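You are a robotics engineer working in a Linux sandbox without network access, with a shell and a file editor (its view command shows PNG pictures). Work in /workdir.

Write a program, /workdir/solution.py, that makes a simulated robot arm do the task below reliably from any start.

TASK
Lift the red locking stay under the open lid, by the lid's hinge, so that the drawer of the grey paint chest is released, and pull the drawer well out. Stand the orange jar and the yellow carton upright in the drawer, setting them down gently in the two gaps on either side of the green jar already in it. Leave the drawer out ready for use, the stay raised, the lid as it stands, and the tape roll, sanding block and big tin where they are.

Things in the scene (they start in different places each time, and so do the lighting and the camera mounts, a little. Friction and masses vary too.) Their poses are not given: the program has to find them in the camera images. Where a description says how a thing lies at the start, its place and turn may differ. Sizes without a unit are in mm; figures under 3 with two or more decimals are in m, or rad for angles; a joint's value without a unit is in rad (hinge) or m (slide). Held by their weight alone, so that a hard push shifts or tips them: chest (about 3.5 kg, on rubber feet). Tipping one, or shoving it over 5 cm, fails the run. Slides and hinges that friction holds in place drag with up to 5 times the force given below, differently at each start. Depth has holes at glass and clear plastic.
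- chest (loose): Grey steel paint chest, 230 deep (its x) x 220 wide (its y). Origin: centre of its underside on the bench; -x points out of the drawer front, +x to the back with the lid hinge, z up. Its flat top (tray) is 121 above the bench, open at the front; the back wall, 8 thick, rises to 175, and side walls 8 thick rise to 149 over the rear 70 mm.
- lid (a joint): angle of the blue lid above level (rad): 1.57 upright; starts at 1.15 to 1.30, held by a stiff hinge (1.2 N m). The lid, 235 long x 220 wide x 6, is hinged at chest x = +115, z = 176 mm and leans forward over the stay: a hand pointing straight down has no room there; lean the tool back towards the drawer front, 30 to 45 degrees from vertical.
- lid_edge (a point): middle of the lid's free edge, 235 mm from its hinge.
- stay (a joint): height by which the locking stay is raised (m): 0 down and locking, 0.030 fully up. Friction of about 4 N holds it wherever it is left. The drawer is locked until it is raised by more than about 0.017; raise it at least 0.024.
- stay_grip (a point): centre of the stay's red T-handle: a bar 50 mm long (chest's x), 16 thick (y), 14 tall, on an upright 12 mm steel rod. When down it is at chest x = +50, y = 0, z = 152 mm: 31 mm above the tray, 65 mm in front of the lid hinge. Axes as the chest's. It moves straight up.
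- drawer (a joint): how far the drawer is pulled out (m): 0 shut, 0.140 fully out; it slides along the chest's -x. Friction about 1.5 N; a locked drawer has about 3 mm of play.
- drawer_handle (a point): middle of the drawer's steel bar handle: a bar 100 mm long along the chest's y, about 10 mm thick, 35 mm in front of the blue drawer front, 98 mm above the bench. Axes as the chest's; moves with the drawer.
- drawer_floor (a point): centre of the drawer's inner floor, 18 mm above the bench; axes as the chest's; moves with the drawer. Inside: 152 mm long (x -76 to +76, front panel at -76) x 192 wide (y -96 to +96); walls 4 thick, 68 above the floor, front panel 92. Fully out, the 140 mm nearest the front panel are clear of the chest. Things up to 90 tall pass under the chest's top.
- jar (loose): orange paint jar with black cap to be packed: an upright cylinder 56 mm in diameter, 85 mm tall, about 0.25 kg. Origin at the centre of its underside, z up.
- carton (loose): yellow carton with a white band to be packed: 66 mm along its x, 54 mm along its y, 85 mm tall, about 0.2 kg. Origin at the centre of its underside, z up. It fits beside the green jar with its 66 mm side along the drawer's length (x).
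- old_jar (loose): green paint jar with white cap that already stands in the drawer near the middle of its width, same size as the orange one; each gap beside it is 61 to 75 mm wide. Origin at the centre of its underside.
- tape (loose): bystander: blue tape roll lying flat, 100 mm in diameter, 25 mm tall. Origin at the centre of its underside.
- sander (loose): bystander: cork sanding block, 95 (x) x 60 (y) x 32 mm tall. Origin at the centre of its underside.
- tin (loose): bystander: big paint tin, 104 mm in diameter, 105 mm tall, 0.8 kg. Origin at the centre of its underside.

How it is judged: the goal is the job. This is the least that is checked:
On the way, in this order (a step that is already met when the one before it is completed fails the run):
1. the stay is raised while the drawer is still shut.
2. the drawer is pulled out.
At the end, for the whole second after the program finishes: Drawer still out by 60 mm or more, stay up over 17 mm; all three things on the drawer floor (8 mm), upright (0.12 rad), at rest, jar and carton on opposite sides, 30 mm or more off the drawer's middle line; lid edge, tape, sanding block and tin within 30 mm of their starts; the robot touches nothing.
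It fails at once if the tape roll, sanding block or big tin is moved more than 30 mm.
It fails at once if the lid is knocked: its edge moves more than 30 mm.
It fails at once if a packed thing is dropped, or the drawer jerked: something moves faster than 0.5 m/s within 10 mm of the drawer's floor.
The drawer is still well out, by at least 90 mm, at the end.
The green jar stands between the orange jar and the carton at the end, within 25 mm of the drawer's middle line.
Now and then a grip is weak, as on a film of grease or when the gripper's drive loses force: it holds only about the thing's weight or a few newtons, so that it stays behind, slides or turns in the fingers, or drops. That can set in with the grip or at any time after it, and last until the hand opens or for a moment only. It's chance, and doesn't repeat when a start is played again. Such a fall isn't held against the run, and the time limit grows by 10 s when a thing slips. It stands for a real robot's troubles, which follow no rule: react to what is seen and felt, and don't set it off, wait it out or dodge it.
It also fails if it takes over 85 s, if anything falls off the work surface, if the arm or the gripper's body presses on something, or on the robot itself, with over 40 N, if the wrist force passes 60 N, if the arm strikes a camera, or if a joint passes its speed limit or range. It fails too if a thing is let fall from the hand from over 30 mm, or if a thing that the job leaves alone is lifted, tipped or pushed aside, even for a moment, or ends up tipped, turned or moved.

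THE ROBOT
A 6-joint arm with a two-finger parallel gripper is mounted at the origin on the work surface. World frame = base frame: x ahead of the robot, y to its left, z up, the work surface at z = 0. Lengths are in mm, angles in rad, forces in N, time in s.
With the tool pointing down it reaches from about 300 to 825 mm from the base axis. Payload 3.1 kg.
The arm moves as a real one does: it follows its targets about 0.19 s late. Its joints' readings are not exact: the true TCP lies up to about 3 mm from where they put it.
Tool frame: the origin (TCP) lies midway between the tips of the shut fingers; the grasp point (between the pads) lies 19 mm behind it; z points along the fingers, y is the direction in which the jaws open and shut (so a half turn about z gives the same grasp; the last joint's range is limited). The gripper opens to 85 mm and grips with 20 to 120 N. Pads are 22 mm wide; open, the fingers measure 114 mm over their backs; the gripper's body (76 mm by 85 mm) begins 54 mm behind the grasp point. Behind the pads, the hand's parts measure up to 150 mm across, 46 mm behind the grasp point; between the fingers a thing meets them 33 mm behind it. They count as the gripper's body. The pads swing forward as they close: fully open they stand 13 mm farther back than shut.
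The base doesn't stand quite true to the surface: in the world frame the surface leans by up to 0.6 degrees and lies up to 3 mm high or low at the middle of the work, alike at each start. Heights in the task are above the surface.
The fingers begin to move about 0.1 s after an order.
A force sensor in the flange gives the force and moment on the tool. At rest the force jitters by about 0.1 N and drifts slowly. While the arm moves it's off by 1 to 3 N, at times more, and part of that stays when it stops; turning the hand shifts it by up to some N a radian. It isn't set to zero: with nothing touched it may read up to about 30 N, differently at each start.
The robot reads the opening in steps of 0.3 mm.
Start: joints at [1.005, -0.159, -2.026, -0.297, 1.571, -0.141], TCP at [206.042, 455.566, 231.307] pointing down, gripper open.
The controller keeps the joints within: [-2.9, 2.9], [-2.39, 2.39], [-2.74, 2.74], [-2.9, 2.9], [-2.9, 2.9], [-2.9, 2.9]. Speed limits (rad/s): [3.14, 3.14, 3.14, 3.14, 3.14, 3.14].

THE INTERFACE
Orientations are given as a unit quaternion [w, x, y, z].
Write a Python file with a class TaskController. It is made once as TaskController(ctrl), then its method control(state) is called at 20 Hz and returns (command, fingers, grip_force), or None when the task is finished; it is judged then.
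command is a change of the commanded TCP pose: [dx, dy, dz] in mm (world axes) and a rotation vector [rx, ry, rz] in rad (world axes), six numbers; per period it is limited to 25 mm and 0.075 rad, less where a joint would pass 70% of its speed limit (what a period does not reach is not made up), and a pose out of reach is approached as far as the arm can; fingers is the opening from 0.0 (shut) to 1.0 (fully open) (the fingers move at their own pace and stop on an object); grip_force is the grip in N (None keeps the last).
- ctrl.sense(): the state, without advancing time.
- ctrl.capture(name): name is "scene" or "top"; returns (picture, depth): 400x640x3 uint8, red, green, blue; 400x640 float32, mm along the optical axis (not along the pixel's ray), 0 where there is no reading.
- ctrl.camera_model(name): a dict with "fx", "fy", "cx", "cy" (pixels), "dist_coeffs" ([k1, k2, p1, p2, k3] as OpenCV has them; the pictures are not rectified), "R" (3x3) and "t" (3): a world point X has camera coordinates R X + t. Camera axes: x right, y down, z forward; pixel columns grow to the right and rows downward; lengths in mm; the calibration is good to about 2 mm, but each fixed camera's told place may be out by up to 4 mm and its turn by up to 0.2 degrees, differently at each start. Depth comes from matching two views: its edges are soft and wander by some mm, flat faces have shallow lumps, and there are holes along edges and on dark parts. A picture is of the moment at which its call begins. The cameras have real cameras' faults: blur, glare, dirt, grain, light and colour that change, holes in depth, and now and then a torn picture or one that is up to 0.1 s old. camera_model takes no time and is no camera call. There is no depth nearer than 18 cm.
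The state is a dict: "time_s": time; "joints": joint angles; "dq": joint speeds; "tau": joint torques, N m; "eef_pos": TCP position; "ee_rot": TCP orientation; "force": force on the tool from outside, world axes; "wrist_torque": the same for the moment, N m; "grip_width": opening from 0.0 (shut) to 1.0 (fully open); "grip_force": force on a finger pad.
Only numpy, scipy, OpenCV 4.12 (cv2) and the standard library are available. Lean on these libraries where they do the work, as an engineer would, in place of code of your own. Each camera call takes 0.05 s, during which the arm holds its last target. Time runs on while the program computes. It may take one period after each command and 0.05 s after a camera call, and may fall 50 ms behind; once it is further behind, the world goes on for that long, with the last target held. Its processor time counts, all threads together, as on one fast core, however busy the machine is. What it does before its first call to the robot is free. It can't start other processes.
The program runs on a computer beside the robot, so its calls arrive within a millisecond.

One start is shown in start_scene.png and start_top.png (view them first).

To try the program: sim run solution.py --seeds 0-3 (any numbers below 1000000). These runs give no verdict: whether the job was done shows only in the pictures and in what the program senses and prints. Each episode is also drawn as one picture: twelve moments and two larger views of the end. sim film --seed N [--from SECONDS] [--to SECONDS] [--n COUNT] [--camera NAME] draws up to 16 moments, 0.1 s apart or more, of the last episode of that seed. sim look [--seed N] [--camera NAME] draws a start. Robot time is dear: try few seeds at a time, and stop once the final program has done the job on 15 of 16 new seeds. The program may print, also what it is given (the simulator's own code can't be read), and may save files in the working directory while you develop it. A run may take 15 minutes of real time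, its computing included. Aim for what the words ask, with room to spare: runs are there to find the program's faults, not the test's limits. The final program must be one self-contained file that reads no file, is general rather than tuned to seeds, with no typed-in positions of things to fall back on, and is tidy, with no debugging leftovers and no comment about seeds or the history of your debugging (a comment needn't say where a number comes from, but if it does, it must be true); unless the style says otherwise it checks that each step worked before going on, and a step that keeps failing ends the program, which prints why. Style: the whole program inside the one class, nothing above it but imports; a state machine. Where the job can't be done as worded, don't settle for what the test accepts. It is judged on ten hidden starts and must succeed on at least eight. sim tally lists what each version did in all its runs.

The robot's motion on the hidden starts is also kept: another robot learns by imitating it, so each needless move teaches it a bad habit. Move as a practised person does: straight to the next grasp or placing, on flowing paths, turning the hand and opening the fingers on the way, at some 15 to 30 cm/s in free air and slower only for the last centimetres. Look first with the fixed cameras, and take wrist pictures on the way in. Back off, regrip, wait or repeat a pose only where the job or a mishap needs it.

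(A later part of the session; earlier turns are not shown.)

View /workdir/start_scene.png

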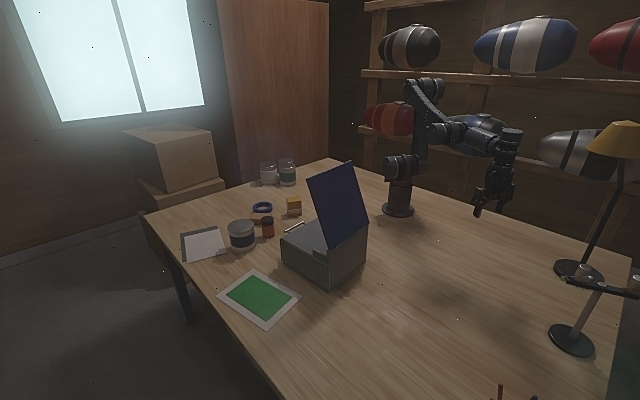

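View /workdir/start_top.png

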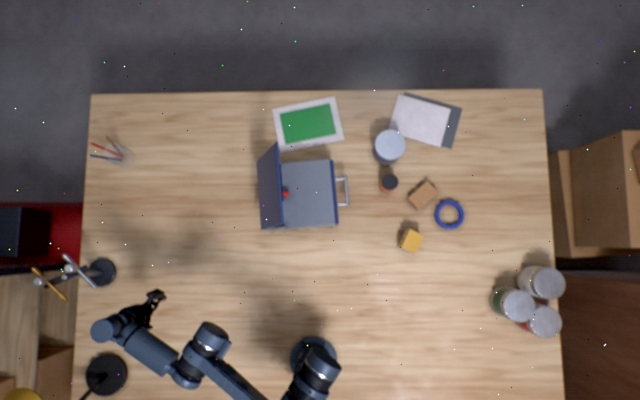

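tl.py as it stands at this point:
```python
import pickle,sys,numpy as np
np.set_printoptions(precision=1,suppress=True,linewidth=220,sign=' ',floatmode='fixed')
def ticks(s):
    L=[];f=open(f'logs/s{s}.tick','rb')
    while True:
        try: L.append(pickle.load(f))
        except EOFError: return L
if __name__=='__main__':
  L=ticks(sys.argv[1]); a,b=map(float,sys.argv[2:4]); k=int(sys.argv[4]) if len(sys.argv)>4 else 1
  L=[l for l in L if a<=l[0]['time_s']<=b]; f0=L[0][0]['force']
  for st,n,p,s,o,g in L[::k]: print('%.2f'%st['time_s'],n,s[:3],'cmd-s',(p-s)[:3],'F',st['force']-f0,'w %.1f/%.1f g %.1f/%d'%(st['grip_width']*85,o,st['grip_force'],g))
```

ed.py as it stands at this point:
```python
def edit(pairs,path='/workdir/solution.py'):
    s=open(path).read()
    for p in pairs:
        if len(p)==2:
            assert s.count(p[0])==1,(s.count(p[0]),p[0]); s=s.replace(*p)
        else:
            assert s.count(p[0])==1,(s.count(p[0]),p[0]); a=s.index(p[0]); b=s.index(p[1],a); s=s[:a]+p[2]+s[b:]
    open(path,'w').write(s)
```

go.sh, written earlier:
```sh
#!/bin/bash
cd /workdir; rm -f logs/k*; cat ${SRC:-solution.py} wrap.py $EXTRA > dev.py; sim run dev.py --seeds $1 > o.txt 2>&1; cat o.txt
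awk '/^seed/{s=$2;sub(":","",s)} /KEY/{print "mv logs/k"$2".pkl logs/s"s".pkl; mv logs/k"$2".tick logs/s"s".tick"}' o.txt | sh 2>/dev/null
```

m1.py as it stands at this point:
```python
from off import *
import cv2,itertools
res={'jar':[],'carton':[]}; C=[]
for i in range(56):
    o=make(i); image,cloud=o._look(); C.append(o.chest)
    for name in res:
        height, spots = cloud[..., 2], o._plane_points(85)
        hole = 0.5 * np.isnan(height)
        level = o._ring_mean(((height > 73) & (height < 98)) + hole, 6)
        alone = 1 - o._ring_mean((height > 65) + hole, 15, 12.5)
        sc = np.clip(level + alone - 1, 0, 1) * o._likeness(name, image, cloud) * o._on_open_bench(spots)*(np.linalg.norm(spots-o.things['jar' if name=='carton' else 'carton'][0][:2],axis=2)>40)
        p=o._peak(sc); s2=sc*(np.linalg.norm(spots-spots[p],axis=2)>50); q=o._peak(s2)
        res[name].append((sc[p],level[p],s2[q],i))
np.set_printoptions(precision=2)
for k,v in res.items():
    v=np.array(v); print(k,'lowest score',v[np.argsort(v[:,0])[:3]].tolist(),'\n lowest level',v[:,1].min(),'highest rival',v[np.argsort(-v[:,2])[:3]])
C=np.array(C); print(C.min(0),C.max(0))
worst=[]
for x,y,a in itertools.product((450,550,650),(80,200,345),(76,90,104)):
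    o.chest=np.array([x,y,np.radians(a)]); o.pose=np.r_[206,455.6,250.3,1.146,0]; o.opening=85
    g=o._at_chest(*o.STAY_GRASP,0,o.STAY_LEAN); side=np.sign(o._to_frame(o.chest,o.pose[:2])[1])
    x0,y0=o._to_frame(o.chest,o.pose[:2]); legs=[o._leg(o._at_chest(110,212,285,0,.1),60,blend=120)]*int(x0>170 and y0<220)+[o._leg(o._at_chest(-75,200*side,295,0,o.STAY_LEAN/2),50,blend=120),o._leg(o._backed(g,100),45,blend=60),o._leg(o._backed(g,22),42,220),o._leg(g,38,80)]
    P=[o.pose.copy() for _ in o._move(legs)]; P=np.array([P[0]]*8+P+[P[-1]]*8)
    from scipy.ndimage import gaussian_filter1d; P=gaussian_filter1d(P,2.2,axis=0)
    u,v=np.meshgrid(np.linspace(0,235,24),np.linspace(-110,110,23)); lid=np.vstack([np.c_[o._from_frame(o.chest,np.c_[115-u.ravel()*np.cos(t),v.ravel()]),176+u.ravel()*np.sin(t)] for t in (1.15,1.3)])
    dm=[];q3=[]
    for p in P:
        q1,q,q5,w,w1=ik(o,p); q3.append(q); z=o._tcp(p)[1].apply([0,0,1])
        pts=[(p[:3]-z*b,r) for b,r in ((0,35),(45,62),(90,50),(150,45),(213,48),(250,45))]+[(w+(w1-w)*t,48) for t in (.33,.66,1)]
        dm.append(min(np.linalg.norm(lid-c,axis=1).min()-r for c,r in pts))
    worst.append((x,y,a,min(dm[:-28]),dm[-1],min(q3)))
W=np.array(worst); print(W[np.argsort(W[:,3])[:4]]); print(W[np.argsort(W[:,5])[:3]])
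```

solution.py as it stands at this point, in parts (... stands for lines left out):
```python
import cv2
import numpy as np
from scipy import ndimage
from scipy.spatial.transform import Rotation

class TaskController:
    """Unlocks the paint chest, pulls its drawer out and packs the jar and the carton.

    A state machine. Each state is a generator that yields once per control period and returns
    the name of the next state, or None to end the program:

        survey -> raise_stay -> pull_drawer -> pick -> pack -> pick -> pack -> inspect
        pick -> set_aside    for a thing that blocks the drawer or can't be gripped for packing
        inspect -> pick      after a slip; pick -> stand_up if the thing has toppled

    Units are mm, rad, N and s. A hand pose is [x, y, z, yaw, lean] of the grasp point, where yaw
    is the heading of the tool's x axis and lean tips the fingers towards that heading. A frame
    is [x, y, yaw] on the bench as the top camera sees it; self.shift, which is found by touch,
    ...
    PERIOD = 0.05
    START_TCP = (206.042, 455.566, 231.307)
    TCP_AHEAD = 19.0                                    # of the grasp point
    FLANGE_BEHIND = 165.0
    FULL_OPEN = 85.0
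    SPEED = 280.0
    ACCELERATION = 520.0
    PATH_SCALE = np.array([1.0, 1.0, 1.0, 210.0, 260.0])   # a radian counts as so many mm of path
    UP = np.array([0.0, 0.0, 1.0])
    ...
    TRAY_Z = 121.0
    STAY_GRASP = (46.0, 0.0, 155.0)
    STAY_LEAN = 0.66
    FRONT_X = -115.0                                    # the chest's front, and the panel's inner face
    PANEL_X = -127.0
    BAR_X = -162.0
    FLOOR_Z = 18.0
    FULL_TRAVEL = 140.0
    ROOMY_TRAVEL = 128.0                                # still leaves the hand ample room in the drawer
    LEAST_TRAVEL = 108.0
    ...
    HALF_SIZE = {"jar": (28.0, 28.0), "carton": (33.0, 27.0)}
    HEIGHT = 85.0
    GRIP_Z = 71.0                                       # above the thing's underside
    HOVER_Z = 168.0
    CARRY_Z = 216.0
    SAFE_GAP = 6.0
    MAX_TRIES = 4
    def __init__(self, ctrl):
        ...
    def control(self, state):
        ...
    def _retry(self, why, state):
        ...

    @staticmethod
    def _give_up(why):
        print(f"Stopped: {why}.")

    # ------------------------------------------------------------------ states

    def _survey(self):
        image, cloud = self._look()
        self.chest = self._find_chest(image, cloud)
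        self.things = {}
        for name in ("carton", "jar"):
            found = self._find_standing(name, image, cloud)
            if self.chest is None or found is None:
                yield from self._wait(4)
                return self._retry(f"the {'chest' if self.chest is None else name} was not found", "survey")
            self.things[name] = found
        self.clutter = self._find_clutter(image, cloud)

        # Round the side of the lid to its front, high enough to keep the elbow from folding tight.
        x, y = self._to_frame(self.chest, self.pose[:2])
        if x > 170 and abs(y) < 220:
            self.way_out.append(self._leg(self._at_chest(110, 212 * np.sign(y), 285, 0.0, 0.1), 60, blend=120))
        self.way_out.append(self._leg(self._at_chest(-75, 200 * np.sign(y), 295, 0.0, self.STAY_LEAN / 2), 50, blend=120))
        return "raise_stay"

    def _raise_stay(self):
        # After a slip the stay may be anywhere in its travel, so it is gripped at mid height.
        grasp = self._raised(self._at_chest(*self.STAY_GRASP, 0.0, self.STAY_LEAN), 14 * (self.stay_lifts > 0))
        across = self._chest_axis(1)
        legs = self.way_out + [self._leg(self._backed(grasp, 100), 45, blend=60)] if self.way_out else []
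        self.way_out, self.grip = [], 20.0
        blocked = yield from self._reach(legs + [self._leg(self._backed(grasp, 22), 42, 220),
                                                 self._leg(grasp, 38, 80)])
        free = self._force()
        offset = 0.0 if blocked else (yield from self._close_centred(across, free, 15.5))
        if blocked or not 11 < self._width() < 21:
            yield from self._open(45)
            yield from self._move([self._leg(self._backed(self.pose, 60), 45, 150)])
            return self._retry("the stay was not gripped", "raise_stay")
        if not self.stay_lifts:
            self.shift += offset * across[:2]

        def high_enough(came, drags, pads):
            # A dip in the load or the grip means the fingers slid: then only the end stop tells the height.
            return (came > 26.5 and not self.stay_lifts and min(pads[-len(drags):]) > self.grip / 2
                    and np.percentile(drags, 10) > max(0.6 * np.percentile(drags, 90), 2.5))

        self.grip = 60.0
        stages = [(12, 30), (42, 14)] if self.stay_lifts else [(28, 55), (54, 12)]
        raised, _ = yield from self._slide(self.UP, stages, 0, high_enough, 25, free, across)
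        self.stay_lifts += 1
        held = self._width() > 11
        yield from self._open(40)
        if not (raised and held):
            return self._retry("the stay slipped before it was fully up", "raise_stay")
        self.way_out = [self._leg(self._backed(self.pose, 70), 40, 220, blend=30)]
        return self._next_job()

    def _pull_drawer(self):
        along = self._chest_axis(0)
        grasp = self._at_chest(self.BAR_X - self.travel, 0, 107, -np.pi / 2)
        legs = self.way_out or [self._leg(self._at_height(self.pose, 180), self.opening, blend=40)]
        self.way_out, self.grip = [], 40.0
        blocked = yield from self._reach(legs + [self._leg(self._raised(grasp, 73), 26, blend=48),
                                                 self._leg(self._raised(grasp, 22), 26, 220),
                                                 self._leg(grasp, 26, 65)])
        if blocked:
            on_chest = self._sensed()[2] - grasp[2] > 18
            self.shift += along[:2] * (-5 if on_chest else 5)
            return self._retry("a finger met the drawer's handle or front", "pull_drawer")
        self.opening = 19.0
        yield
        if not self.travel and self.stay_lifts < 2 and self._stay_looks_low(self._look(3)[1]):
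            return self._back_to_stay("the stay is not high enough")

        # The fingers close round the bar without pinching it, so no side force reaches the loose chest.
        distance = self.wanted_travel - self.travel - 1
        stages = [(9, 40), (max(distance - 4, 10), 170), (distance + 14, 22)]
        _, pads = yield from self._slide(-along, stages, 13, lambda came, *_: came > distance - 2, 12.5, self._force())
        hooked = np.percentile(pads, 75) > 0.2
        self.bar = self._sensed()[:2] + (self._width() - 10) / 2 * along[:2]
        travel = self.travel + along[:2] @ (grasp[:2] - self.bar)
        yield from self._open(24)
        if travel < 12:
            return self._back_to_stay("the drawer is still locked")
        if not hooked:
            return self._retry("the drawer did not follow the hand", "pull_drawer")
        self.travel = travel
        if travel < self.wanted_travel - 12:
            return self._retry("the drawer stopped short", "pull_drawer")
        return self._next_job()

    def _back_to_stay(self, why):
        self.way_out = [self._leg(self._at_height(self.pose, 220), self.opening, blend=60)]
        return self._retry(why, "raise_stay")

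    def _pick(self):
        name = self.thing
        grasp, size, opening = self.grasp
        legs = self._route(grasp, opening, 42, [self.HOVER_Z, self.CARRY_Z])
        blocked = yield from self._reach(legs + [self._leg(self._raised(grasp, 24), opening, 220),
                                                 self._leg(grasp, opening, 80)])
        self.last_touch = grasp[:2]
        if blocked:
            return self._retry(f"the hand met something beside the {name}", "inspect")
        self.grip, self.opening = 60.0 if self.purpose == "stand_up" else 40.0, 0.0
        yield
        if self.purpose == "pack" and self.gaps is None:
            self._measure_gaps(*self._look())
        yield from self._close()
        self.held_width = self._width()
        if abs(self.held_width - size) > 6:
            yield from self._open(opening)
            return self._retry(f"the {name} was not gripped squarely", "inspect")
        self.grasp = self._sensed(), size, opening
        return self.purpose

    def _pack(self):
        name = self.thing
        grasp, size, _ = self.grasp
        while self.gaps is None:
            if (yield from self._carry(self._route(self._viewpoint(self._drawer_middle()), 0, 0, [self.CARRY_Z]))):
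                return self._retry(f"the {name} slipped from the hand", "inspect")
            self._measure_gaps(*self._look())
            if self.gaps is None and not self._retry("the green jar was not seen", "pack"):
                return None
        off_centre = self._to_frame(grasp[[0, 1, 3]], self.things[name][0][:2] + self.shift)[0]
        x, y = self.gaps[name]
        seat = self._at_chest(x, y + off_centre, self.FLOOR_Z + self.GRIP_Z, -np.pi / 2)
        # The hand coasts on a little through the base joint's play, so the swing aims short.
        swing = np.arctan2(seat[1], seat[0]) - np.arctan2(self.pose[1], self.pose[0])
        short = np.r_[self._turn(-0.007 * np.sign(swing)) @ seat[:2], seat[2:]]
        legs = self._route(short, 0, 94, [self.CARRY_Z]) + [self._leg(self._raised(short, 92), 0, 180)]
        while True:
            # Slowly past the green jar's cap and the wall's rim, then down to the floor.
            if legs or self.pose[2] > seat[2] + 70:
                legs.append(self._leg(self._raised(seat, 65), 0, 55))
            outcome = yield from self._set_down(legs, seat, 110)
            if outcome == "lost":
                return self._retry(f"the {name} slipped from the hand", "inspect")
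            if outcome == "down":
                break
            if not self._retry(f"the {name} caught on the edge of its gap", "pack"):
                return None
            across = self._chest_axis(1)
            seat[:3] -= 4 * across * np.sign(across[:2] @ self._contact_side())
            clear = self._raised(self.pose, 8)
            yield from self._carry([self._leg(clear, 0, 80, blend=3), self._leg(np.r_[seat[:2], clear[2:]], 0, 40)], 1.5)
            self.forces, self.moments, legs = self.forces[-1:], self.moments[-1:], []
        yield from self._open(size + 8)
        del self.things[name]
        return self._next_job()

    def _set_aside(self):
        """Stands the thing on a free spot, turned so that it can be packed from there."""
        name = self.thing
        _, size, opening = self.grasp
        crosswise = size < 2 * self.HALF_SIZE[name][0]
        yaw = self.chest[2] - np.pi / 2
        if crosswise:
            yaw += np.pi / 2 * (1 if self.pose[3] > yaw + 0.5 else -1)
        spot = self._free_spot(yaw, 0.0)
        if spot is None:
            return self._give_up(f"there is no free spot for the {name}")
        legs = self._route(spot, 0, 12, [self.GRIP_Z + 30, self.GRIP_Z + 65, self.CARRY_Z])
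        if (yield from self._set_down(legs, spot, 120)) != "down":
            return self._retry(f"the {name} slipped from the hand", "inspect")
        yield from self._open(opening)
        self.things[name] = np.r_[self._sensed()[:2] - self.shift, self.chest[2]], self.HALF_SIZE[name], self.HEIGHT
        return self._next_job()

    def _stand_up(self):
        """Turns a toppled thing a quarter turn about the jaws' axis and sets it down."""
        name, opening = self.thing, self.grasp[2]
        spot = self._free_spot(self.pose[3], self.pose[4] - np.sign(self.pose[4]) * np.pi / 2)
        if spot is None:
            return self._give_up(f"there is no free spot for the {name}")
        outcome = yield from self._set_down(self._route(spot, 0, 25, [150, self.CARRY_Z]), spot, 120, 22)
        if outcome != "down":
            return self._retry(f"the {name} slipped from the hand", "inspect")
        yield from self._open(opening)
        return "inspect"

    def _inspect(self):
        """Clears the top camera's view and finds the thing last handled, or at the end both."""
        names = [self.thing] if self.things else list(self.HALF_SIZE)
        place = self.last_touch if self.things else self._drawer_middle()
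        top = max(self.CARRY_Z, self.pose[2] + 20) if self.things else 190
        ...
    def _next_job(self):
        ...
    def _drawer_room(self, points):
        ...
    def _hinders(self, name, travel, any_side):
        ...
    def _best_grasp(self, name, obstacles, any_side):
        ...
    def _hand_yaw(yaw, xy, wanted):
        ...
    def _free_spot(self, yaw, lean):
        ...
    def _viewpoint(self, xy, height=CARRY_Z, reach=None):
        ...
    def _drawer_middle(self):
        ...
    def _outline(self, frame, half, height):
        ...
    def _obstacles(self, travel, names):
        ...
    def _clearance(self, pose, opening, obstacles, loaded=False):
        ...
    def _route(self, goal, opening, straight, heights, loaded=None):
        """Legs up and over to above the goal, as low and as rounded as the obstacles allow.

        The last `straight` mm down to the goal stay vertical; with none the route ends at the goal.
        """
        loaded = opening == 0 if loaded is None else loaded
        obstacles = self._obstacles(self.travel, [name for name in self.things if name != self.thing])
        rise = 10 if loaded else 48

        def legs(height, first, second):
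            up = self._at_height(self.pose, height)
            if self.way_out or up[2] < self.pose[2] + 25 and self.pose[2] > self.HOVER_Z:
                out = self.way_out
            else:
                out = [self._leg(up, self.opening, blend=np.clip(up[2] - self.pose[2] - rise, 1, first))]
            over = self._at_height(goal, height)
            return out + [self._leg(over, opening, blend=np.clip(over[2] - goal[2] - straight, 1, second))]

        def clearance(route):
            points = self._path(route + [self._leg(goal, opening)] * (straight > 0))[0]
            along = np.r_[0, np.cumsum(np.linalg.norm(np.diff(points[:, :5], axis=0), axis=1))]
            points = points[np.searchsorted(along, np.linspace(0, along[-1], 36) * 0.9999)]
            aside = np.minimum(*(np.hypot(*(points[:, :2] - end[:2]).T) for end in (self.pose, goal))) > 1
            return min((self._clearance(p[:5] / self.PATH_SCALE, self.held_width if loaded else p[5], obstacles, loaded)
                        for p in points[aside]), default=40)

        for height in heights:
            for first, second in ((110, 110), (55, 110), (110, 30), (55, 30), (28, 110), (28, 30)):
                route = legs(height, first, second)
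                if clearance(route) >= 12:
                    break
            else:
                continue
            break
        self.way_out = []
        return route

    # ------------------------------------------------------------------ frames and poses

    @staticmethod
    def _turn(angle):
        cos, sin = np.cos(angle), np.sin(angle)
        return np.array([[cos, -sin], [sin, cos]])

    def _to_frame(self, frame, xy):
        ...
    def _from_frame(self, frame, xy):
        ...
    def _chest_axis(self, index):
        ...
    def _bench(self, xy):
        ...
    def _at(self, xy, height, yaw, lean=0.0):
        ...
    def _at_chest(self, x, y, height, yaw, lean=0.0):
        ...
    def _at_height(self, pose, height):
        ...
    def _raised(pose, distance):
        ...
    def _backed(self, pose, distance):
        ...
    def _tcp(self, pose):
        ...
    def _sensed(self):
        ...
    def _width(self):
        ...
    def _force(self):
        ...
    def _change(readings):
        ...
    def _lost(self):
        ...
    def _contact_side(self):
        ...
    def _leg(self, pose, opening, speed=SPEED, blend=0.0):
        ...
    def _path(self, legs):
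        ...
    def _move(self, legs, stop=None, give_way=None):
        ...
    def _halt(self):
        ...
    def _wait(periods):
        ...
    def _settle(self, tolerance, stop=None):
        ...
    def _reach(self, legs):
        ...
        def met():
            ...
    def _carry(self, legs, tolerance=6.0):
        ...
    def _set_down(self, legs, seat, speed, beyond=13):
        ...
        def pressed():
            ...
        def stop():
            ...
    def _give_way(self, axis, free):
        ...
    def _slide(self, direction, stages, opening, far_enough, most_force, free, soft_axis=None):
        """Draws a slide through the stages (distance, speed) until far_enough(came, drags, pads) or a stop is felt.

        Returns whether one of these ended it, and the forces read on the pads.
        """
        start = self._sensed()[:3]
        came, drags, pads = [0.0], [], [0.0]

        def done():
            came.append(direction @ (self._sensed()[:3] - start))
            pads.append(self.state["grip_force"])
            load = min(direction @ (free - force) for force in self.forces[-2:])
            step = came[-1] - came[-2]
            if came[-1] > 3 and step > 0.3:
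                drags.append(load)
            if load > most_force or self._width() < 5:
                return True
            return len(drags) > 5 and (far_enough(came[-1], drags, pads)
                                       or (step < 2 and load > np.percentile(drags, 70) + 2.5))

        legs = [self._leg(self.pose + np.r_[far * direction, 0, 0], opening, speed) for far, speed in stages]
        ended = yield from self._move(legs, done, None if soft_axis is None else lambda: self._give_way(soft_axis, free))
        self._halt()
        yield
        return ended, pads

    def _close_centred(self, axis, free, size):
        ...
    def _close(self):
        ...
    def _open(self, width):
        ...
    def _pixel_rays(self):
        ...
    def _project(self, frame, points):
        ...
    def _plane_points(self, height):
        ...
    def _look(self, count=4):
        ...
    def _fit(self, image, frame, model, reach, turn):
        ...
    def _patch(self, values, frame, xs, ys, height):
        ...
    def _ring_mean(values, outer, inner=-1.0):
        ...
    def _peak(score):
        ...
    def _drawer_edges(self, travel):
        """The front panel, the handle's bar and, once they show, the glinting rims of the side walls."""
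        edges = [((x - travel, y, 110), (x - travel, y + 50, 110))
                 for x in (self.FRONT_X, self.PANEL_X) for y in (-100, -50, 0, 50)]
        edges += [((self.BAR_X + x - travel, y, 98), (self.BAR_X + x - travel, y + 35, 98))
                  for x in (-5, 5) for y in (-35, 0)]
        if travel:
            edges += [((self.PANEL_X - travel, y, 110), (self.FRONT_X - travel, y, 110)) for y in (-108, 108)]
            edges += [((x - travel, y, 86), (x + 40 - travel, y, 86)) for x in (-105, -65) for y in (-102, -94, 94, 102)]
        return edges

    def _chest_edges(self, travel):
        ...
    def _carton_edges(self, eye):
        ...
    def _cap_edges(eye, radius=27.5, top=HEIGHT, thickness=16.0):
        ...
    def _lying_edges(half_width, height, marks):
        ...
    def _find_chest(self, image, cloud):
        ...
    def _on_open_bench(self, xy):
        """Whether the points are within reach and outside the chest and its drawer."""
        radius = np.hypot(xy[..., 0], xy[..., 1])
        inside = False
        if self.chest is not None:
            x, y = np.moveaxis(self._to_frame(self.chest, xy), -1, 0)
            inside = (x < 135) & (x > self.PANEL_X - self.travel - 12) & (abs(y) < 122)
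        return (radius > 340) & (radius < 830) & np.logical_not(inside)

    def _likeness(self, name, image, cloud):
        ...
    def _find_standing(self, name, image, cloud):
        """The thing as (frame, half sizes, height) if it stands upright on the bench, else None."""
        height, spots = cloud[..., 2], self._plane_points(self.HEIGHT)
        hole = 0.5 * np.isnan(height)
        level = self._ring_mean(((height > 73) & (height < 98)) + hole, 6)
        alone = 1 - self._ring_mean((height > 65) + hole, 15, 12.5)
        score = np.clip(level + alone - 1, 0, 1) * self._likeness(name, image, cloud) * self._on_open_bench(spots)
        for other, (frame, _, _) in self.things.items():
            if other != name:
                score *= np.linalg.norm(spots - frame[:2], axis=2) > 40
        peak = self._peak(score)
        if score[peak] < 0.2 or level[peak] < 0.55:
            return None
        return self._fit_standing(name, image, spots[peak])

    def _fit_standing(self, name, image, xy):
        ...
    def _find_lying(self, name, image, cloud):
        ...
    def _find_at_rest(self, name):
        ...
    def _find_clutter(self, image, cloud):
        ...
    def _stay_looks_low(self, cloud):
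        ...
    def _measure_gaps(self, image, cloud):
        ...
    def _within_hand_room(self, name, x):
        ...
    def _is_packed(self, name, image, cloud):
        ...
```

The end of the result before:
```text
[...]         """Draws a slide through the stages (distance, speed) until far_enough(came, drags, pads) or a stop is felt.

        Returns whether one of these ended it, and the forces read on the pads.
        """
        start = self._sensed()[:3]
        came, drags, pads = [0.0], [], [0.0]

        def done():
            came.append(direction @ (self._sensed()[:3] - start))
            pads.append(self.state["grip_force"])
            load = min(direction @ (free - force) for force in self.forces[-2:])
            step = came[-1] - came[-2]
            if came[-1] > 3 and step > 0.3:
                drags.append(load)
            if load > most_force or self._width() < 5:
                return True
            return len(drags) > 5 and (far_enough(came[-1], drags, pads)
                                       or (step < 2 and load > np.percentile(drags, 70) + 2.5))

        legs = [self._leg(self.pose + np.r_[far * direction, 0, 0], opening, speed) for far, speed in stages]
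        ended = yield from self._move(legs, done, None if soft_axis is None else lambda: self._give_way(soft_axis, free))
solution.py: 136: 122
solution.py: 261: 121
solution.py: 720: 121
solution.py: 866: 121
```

```bash
cd /workdir; sed -i 's/res\[name\].append((sc\[p\],level\[p\],s2\[q\],i))/res[name].append((sc[p],level[p],s2[q],i,*spots[q],level[q]))/' m1.py; python3 m1.py | head -6; python3 - <<'E'
from tl import *
from scipy.spatial.transform import Rotation as Ro
for s in (0,3,4,5,7,10,11,12,16,18,21):
    L=ticks(s); F=np.array([l[0]['force'] for l in L]); out=[]
    for i in range(14,len(L)):
        l=L[i]
        if l[1] in('raise_stay','pick','pull_drawer') and l[0]['grip_force']==0 and l[4]>20 and L[i-1][3][2]-l[3][2]>0.5 and all(k[0]['grip_force']==0 for k in L[i-14:i]):
            out.append(-Ro.from_quat(l[0]['ee_rot'],scalar_first=True).apply([0,0,1])@(F[i]-np.median(F[i-13:i-6],0)))
    o2=[(F[i]-np.median(F[i-13:i-6],0))[2] for i in range(14,len(L)) if L[i][1]=='pack' and 96<L[i][3][2]<203 and L[i-1][3][2]-L[i][3][2]>0.3]
    print(s,'approach max %.1f'%max(out),'descent max %.1f'%max(o2))
E
```

```text
jar lowest score [[0.6834096312522888, 0.9734513163566589, 0.5796459913253784, 39.0, -81.83950194065761, 716.3163677434143, 0.5796459913253784], [0.8407080173492432, 0.8407079577445984, 0.270957350730896, 38.0, -60.462532746429304, 722.5786265171939, 0.39823007583618164], [0.8938052654266357, 0.8938053250312805, 0.37908291816711426, 21.0, -71.83993078379882, 735.2920552672917, 0.4336283206939697]] 
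 lowest level 0.8407079577445984 highest rival [[  0.68   0.97   0.58  39.   -81.84 716.32   0.58]
 [  1.     1.     0.49  51.   -84.98 727.59   0.49]
 [  0.91   0.91   0.49  40.   -85.52 716.38   0.5 ]]
carton lowest score [[0.6656064987182617, 1.0, 0.09627114981412888, 11.0, -129.164387660516, -724.9673266277997, 0.39823007583618164], [0.7486201524734497, 1.0, 0.16902826726436615, 19.0, -81.38925270566676, 725.917713601699, 0.43805310130119324], [0.7850830554962158, 1.0, 0.20887355506420135, 39.0, -2.64576351061919, 797.2327481672191, 0.2787610590457916]] 
 lowest level 0.9469026327133179 highest rival [[   0.99    1.      0.33   51.    -84.88  734.08    0.49]
0 approach max 2.7 descent max 1.8
3 approach max 1.7 descent max 1.4
4 approach max 2.0 descent max 22.5
5 approach max 2.3 descent max 18.2
7 approach max 2.0 descent max 1.4
10 approach max 1.2 descent max 0.8
11 approach max 1.7 descent max 1.6
12 approach max 1.8 descent max 1.9
16 approach max 2.0 descent max 0.8
18 approach max 2.0 descent max 1.2
21 approach max 1.8 descent max 1.6
```

```bash
cd /workdir; python3 - <<'E'
from ed import edit
edit([
("return (radius > 340) & (radius < 830) & np.logical_not(inside)","return (radius > 340) & (radius < 830) & (xy[..., 0] > 100) & np.logical_not(inside)"),
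("Whether the points are within reach and outside","Whether the points are within reach, ahead of the robot and outside"),
("        hole = 0.5 * np.isnan(height)\n","        return self._fit_standing(name, image, spots[peak])",'''        hole = 0.45 * np.isnan(height)    # the black cap may give no depth in places
        level = self._ring_mean(((height > 73) & (height < 98)) + hole, 6)
        alone = 1 - self._ring_mean((height > 65) + hole, 15, 12.5)
        score = np.clip(level + alone - 1, 0, 1) * (level > 0.52)
        score *= self._likeness(name, image, cloud) * self._on_open_bench(spots)
        for other, (frame, _, _) in self.things.items():
            if other != name:
                score *= np.linalg.norm(spots - frame[:2], axis=2) > 40
        peak = self._peak(score)
        if score[peak] < 0.2:
            return None
'''),
("        self.way_out.append(self._leg(self._at_chest(-75, 200 * np.sign(y), 295, 0.0, self.STAY_LEAN / 2), 50, blend=120))",
 "        self.way_out.append(self._leg(self._at_chest(-75, 200 * np.sign(y), 295, 0.0, 0.33), 50, blend=120))"),
("stages = [(12, 30), (42, 14)] if self.stay_lifts","stages = [(45, 16)] if self.stay_lifts"),
("            yield from self._carry([self._leg(clear, 0, 80, blend=3), self._leg(np.r_[seat[:2], clear[2:]], 0, 40)], 1.5)\n",
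 "            over_gap = np.r_[seat[:2], clear[2:]]\n            yield from self._carry([self._leg(clear, 0, 80, blend=3), self._leg(over_gap, 0, 40)], 1.5)\n"),
("        ended = yield from self._move(legs, done, None if soft_axis is None else lambda: self._give_way(soft_axis, free))\n",
 "        give_way = None if soft_axis is None else lambda: self._give_way(soft_axis, free)\n        ended = yield from self._move(legs, done, give_way)\n"),
("            edges += [((x - travel, y, 86), (x + 40 - travel, y, 86)) for x in (-105, -65) for y in (-102, -94, 94, 102)]",
 "            edges += [((x - travel, y, 86), (x + 40 - travel, y, 86))\n                      for x in (-105, -65) for y in (-102, -94, 94, 102)]"),
("        if (yield from self._set_down(legs, spot, 120)) != \"down\":\n            return self._retry(f\"the {name} slipped from the hand\", \"inspect\")\n",
 "        outcome = yield from self._set_down(legs, spot, 120)\n        if outcome != \"down\":\n            return self._not_set_down(outcome)\n"),
("        if outcome != \"down\":\n            return self._retry(f\"the {name} slipped from the hand\", \"inspect\")\n        yield from self._open(opening)\n        return \"inspect\"\n",
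 '''        if outcome != "down":
            return self._not_set_down(outcome)
        yield from self._open(opening)
        return "inspect"

    def _not_set_down(self, outcome):
        if outcome == "lost":
            return self._retry(f"the {self.thing} slipped from the hand", "inspect")
        return self._give_up(f"the {self.thing} met something above its spot on the bench")
'''),
("[self.CARRY_Z]))):\n                return self._retry(f\"the {name} slipped from the hand\", \"inspect\")","[self.CARRY_Z]))):\n                return self._not_set_down(\"lost\")"),
("            if outcome == \"lost\":\n                return self._retry(f\"the {name} slipped from the hand\", \"inspect\")","            if outcome == \"lost\":\n                return self._not_set_down(outcome)"),
("        for height in heights:\n","    # ------------------------------------------------------------------ frames",'''        blends = ((110, 110), (55, 110), (110, 30), (55, 30), (28, 110), (28, 30))
        routes = [legs(height, *blend) for height in heights for blend in blends]
        route = next((route for route in routes if clearance(route) >= 12), routes[-1])
        self.way_out = []
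        return route

'''),
("            if self.way_out or up[2] < self.pose[2] + 25 and self.pose[2] > self.HOVER_Z:","            if self.way_out or self.pose[2] > max(up[2] - 25, self.HOVER_Z):"),
("    def _survey(self):\n","    def _survey(self):\n        \"\"\"Finds the chest, the two things and everything that must be left alone.\"\"\"\n"),
("    def _raise_stay(self):\n","    def _raise_stay(self):\n        \"\"\"Grips the T-handle with the hand leaning away from the lid and draws it up.\"\"\"\n"),
("    def _pull_drawer(self):\n","    def _pull_drawer(self):\n        \"\"\"Takes the bar from above, checks the stay with the camera and pulls the drawer out.\"\"\"\n"),
("    def _pick(self):\n","    def _pick(self):\n        \"\"\"Grips the chosen thing. The first time, looks into the drawer while the fingers close.\"\"\"\n"),
("    def _pack(self):\n","    def _pack(self):\n        \"\"\"Carries the held thing to its gap and lowers it to the drawer's floor by feel.\"\"\"\n"),
])
edit([("hole = 0.5","hole = 0.45"),("np.clip(level + alone - 1, 0, 1) *","np.clip(level + alone - 1, 0, 1) * (level>.52) *")],'m1.py')
E
python3 m1.py | head -8 | cut -c1-260; awk 'length>120{print FNR}' solution.py; ./go.sh 100-103; python3 ev.py 100 101 102 103
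```

```text
jar lowest score [[0.6834096312522888, 0.9734513163566589, 0.0, 39.0, 1268.342870980917, 1128.1442428379594, 2.6020852139652106e-18], [0.8407080173492432, 0.8407079577445984, 0.0, 38.0, 1283.9549889540099, 1127.9179631131103, 0.0159292034804821], [0.8938052654
 lowest level 0.8407079577445984 highest rival [[   1.      1.      0.1    31.    722.   -255.92    0.68]
 [   1.      1.      0.09   14.    286.64 -714.64    0.55]
 [   1.      1.      0.08    9.    298.5  -717.91    0.54]]
carton lowest score [[0.6662171483039856, 1.0, 0.0, 11.0, 1259.8507916759409, 1145.0277817179995, 1.463672932855431e-17], [0.7498303055763245, 1.0, 0.0, 19.0, 1287.7782587357217, 1111.6813515653243, 0.00796460174024105], [0.7867224812507629, 1.0, 0.0, 39.0, 12
 lowest level 0.9469026327133179 highest rival [[   0.99    1.      0.05    9.    298.5  -717.91    0.54]
 [   1.      1.      0.05   29.    289.05 -713.25    0.53]
 [   1.      1.      0.03   14.    286.64 -711.36    0.53]]
seed 100: ran (35.98 s, 0.23 s of it while the program computed)
  peaks (forces smoothed over 0.04 s; joint_speed as a share of its limit): {'wrist_N': 14.54, 'joint_speed': 0.42}
  printed:
    KEY 709905
    0.0 raise_stay  
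      slide 27.7 True pad 61.0
    5.0 pull_drawer  
      slide 136.8 True pad 1.6
    10.1 pick jar 
    13.7 pack  ('shift', [1.2, 6.8], 'travel 140.0', {'carton': [-186.0, -61.4], 'jar': [-181.0, 62.1]})
      set_down down [2.04 0.46 1.76] [-2.79 -1.69 12.83]
    18.6 pick carton 
    22.9 set_aside  
      set_down down [ 1.51 -1.06  0.93] [-1.23  1.6  12.35]
    25.0 pick carton 
    28.3 pack  ('shift', [1.2, 6.8], 'travel 140.0', {'carton': [-186.0, -61.4], 'jar': [-181.0, 62.1]})
      set_down down [1.11 0.16 1.8 ] [-0.67  0.02  6.93]
    32.8 inspect  
    Done: the jar and the carton stand in the drawer.
    34.4 None  
seed 101: ran (29.47 s, 0.17 s of it while the program computed)
  peaks (forces smoothed over 0.04 s; joint_speed as a share of its limit): {'wrist_N': 17.37, 'joint_speed': 0.44}
  printed:
    KEY 707344
    0.0 raise_stay  
      slide 28.4 True pad 61.8
    6.3 pull_drawer  
      slide 139.2 True pad 2.2
    11.4 pick carton 
    14.9 pack  ('shift', [1.6, 1.7], 'travel 139.6', {'carton': [-191.1, -59.7], 'jar': [-181.0, 63.8]})
      set_down down [ 1.51 -0.36  0.94] [-2.53  0.32  9.76]
    19.5 pick jar 
    22.5 pack  ('shift', [1.6, 1.7], 'travel 139.6', {'carton': [-191.1, -59.7], 'jar': [-181.0, 63.8]})
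      set_down down [ 1.5  -0.51  1.45] [-3.68  1.37 11.73]
    26.4 inspect  
    Done: the jar and the carton stand in the drawer.
    28.0 None  
seed 102: ran (29.02 s, 0.17 s of it while the program computed)
  peaks (forces smoothed over 0.04 s; joint_speed as a share of its limit): {'wrist_N': 30.4, 'joint_speed': 0.39}
  printed:
    KEY 614034
    0.0 raise_stay  
      slide 27.5 True pad 62.6
    6.0 pull_drawer  
      slide 140.0 True pad 2.8
    11.2 pick jar 
    14.1 pack  ('shift', [-4.8, -0.3], 'travel 138.0', {'carton': [-186.0, 61.7], 'jar': [-181.0, -62.3]})
      set_down down [ 1.31 -0.35  0.56] [-2.39  0.73  9.12]
    18.1 pick carton 
    21.7 pack  ('shift', [-4.8, -0.3], 'travel 138.0', {'carton': [-186.0, 61.7], 'jar': [-181.0, -62.3]})
      set_down down [ 1.29 -0.77  0.19] [-0.85  1.21 10.05]
    26.0 inspect  
    Done: the jar and the carton stand in the drawer.
    27.5 None  
seed 103: ran (34.07 s, 0.17 s of it while the program computed)
  peaks (forces smoothed over 0.04 s; joint_speed as a share of its limit): {'wrist_N': 17.43, 'joint_speed': 0.45}
  printed:
    KEY 302123
    0.0 raise_stay  
      slide 28.1 True pad 60.5
    6.3 pick jar 
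    10.2 set_aside  
      set_down down [ 1.14 -1.95  1.42] [-2.47  1.45 13.16]
    12.5 pull_drawer  
      slide 139.1 True pad 2.1
    17.2 pick carton 
    20.0 pack  ('shift', [-0.6, -3.7], 'travel 131.8', {'carton': [-185.4, 59.8], 'jar': [-182.9, -62.8]})
      set_down down [ 1.18 -0.46  0.84] [-1.51  0.58  9.22]
    23.9 pick jar 
    26.9 pack  ('shift', [-0.6, -3.7], 'travel 131.8', {'carton': [-185.4, 59.8], 'jar': [-182.9, -62.8]})
      set_down down [1.08 0.01 0.88] [0.37 1.36 5.81]
    30.8 inspect  
    Done: the jar and the carton stand in the drawer.
    32.6 None  
seed 100 drawn, picture: /workdir/pics/film_83_100.png
seed 101 drawn, picture: /workdir/pics/film_83_101.png
seed 102 drawn, picture: /workdir/pics/film_83_102.png
seed 103 drawn, picture: /workdir/pics/film_83_103.png
4 run
100: chest moved [-0.7 -2.2 -0.2] err jar [ 2.5  3.8] carton [ 0.1 -0.4] -1.0deg green [-170.6    1.5] moved [-0.3  0.2] gaps jar 2.1/8.9 carton 7.2/8.3 stay 175(102) q3 -2.48 q6 2.02 F rais 13 pull 16 pick 4 pack 13 pick 4 set_ 13 pick 4 pack 8 insp 2 
101: chest moved [-0.8  0.8  0.0] err jar [-0.2 -4.8] carton [ 0.0  1.1] -1.1deg green [-191.6    4.2] moved [ 0.7 -0.5] gaps jar 8.9/-0.1 carton 10.5/7.7 stay 179(49) q3 -2.39 q6 2.40 F rais 18 pull 10 pick 8 pack 10 pick 8 pack 12 insp 2 
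102: chest moved [ 0.0  0.8  0.0] err jar [ 0.1 -1.6] carton [ 0.2 -2.5] 0.3deg green [-177.1   -0.8] moved [ 0.1 -0.8] gaps jar 4.2/7.1 carton 9.8/5.0 stay 177(103) q3 -2.41 q6 1.68 F rais 31 pull 8 pick 2 pack 10 pick 4 pack 10 insp 3 
103: chest moved [-3.2 -0.6 -0.2] err jar [ 0.3 -3.8] carton [ 0.9 -0.1] 0.3deg green [-166.2   -5.1] moved [-1.0  0.2] gaps jar 1.5/7.5 carton 9.4/9.8 stay 178(64) q3 -2.40 q6 2.13 F rais 18 pick 3 set_ 14 pull 7 pick 6 pack 9 pick 2 pack 6 insp 7
```

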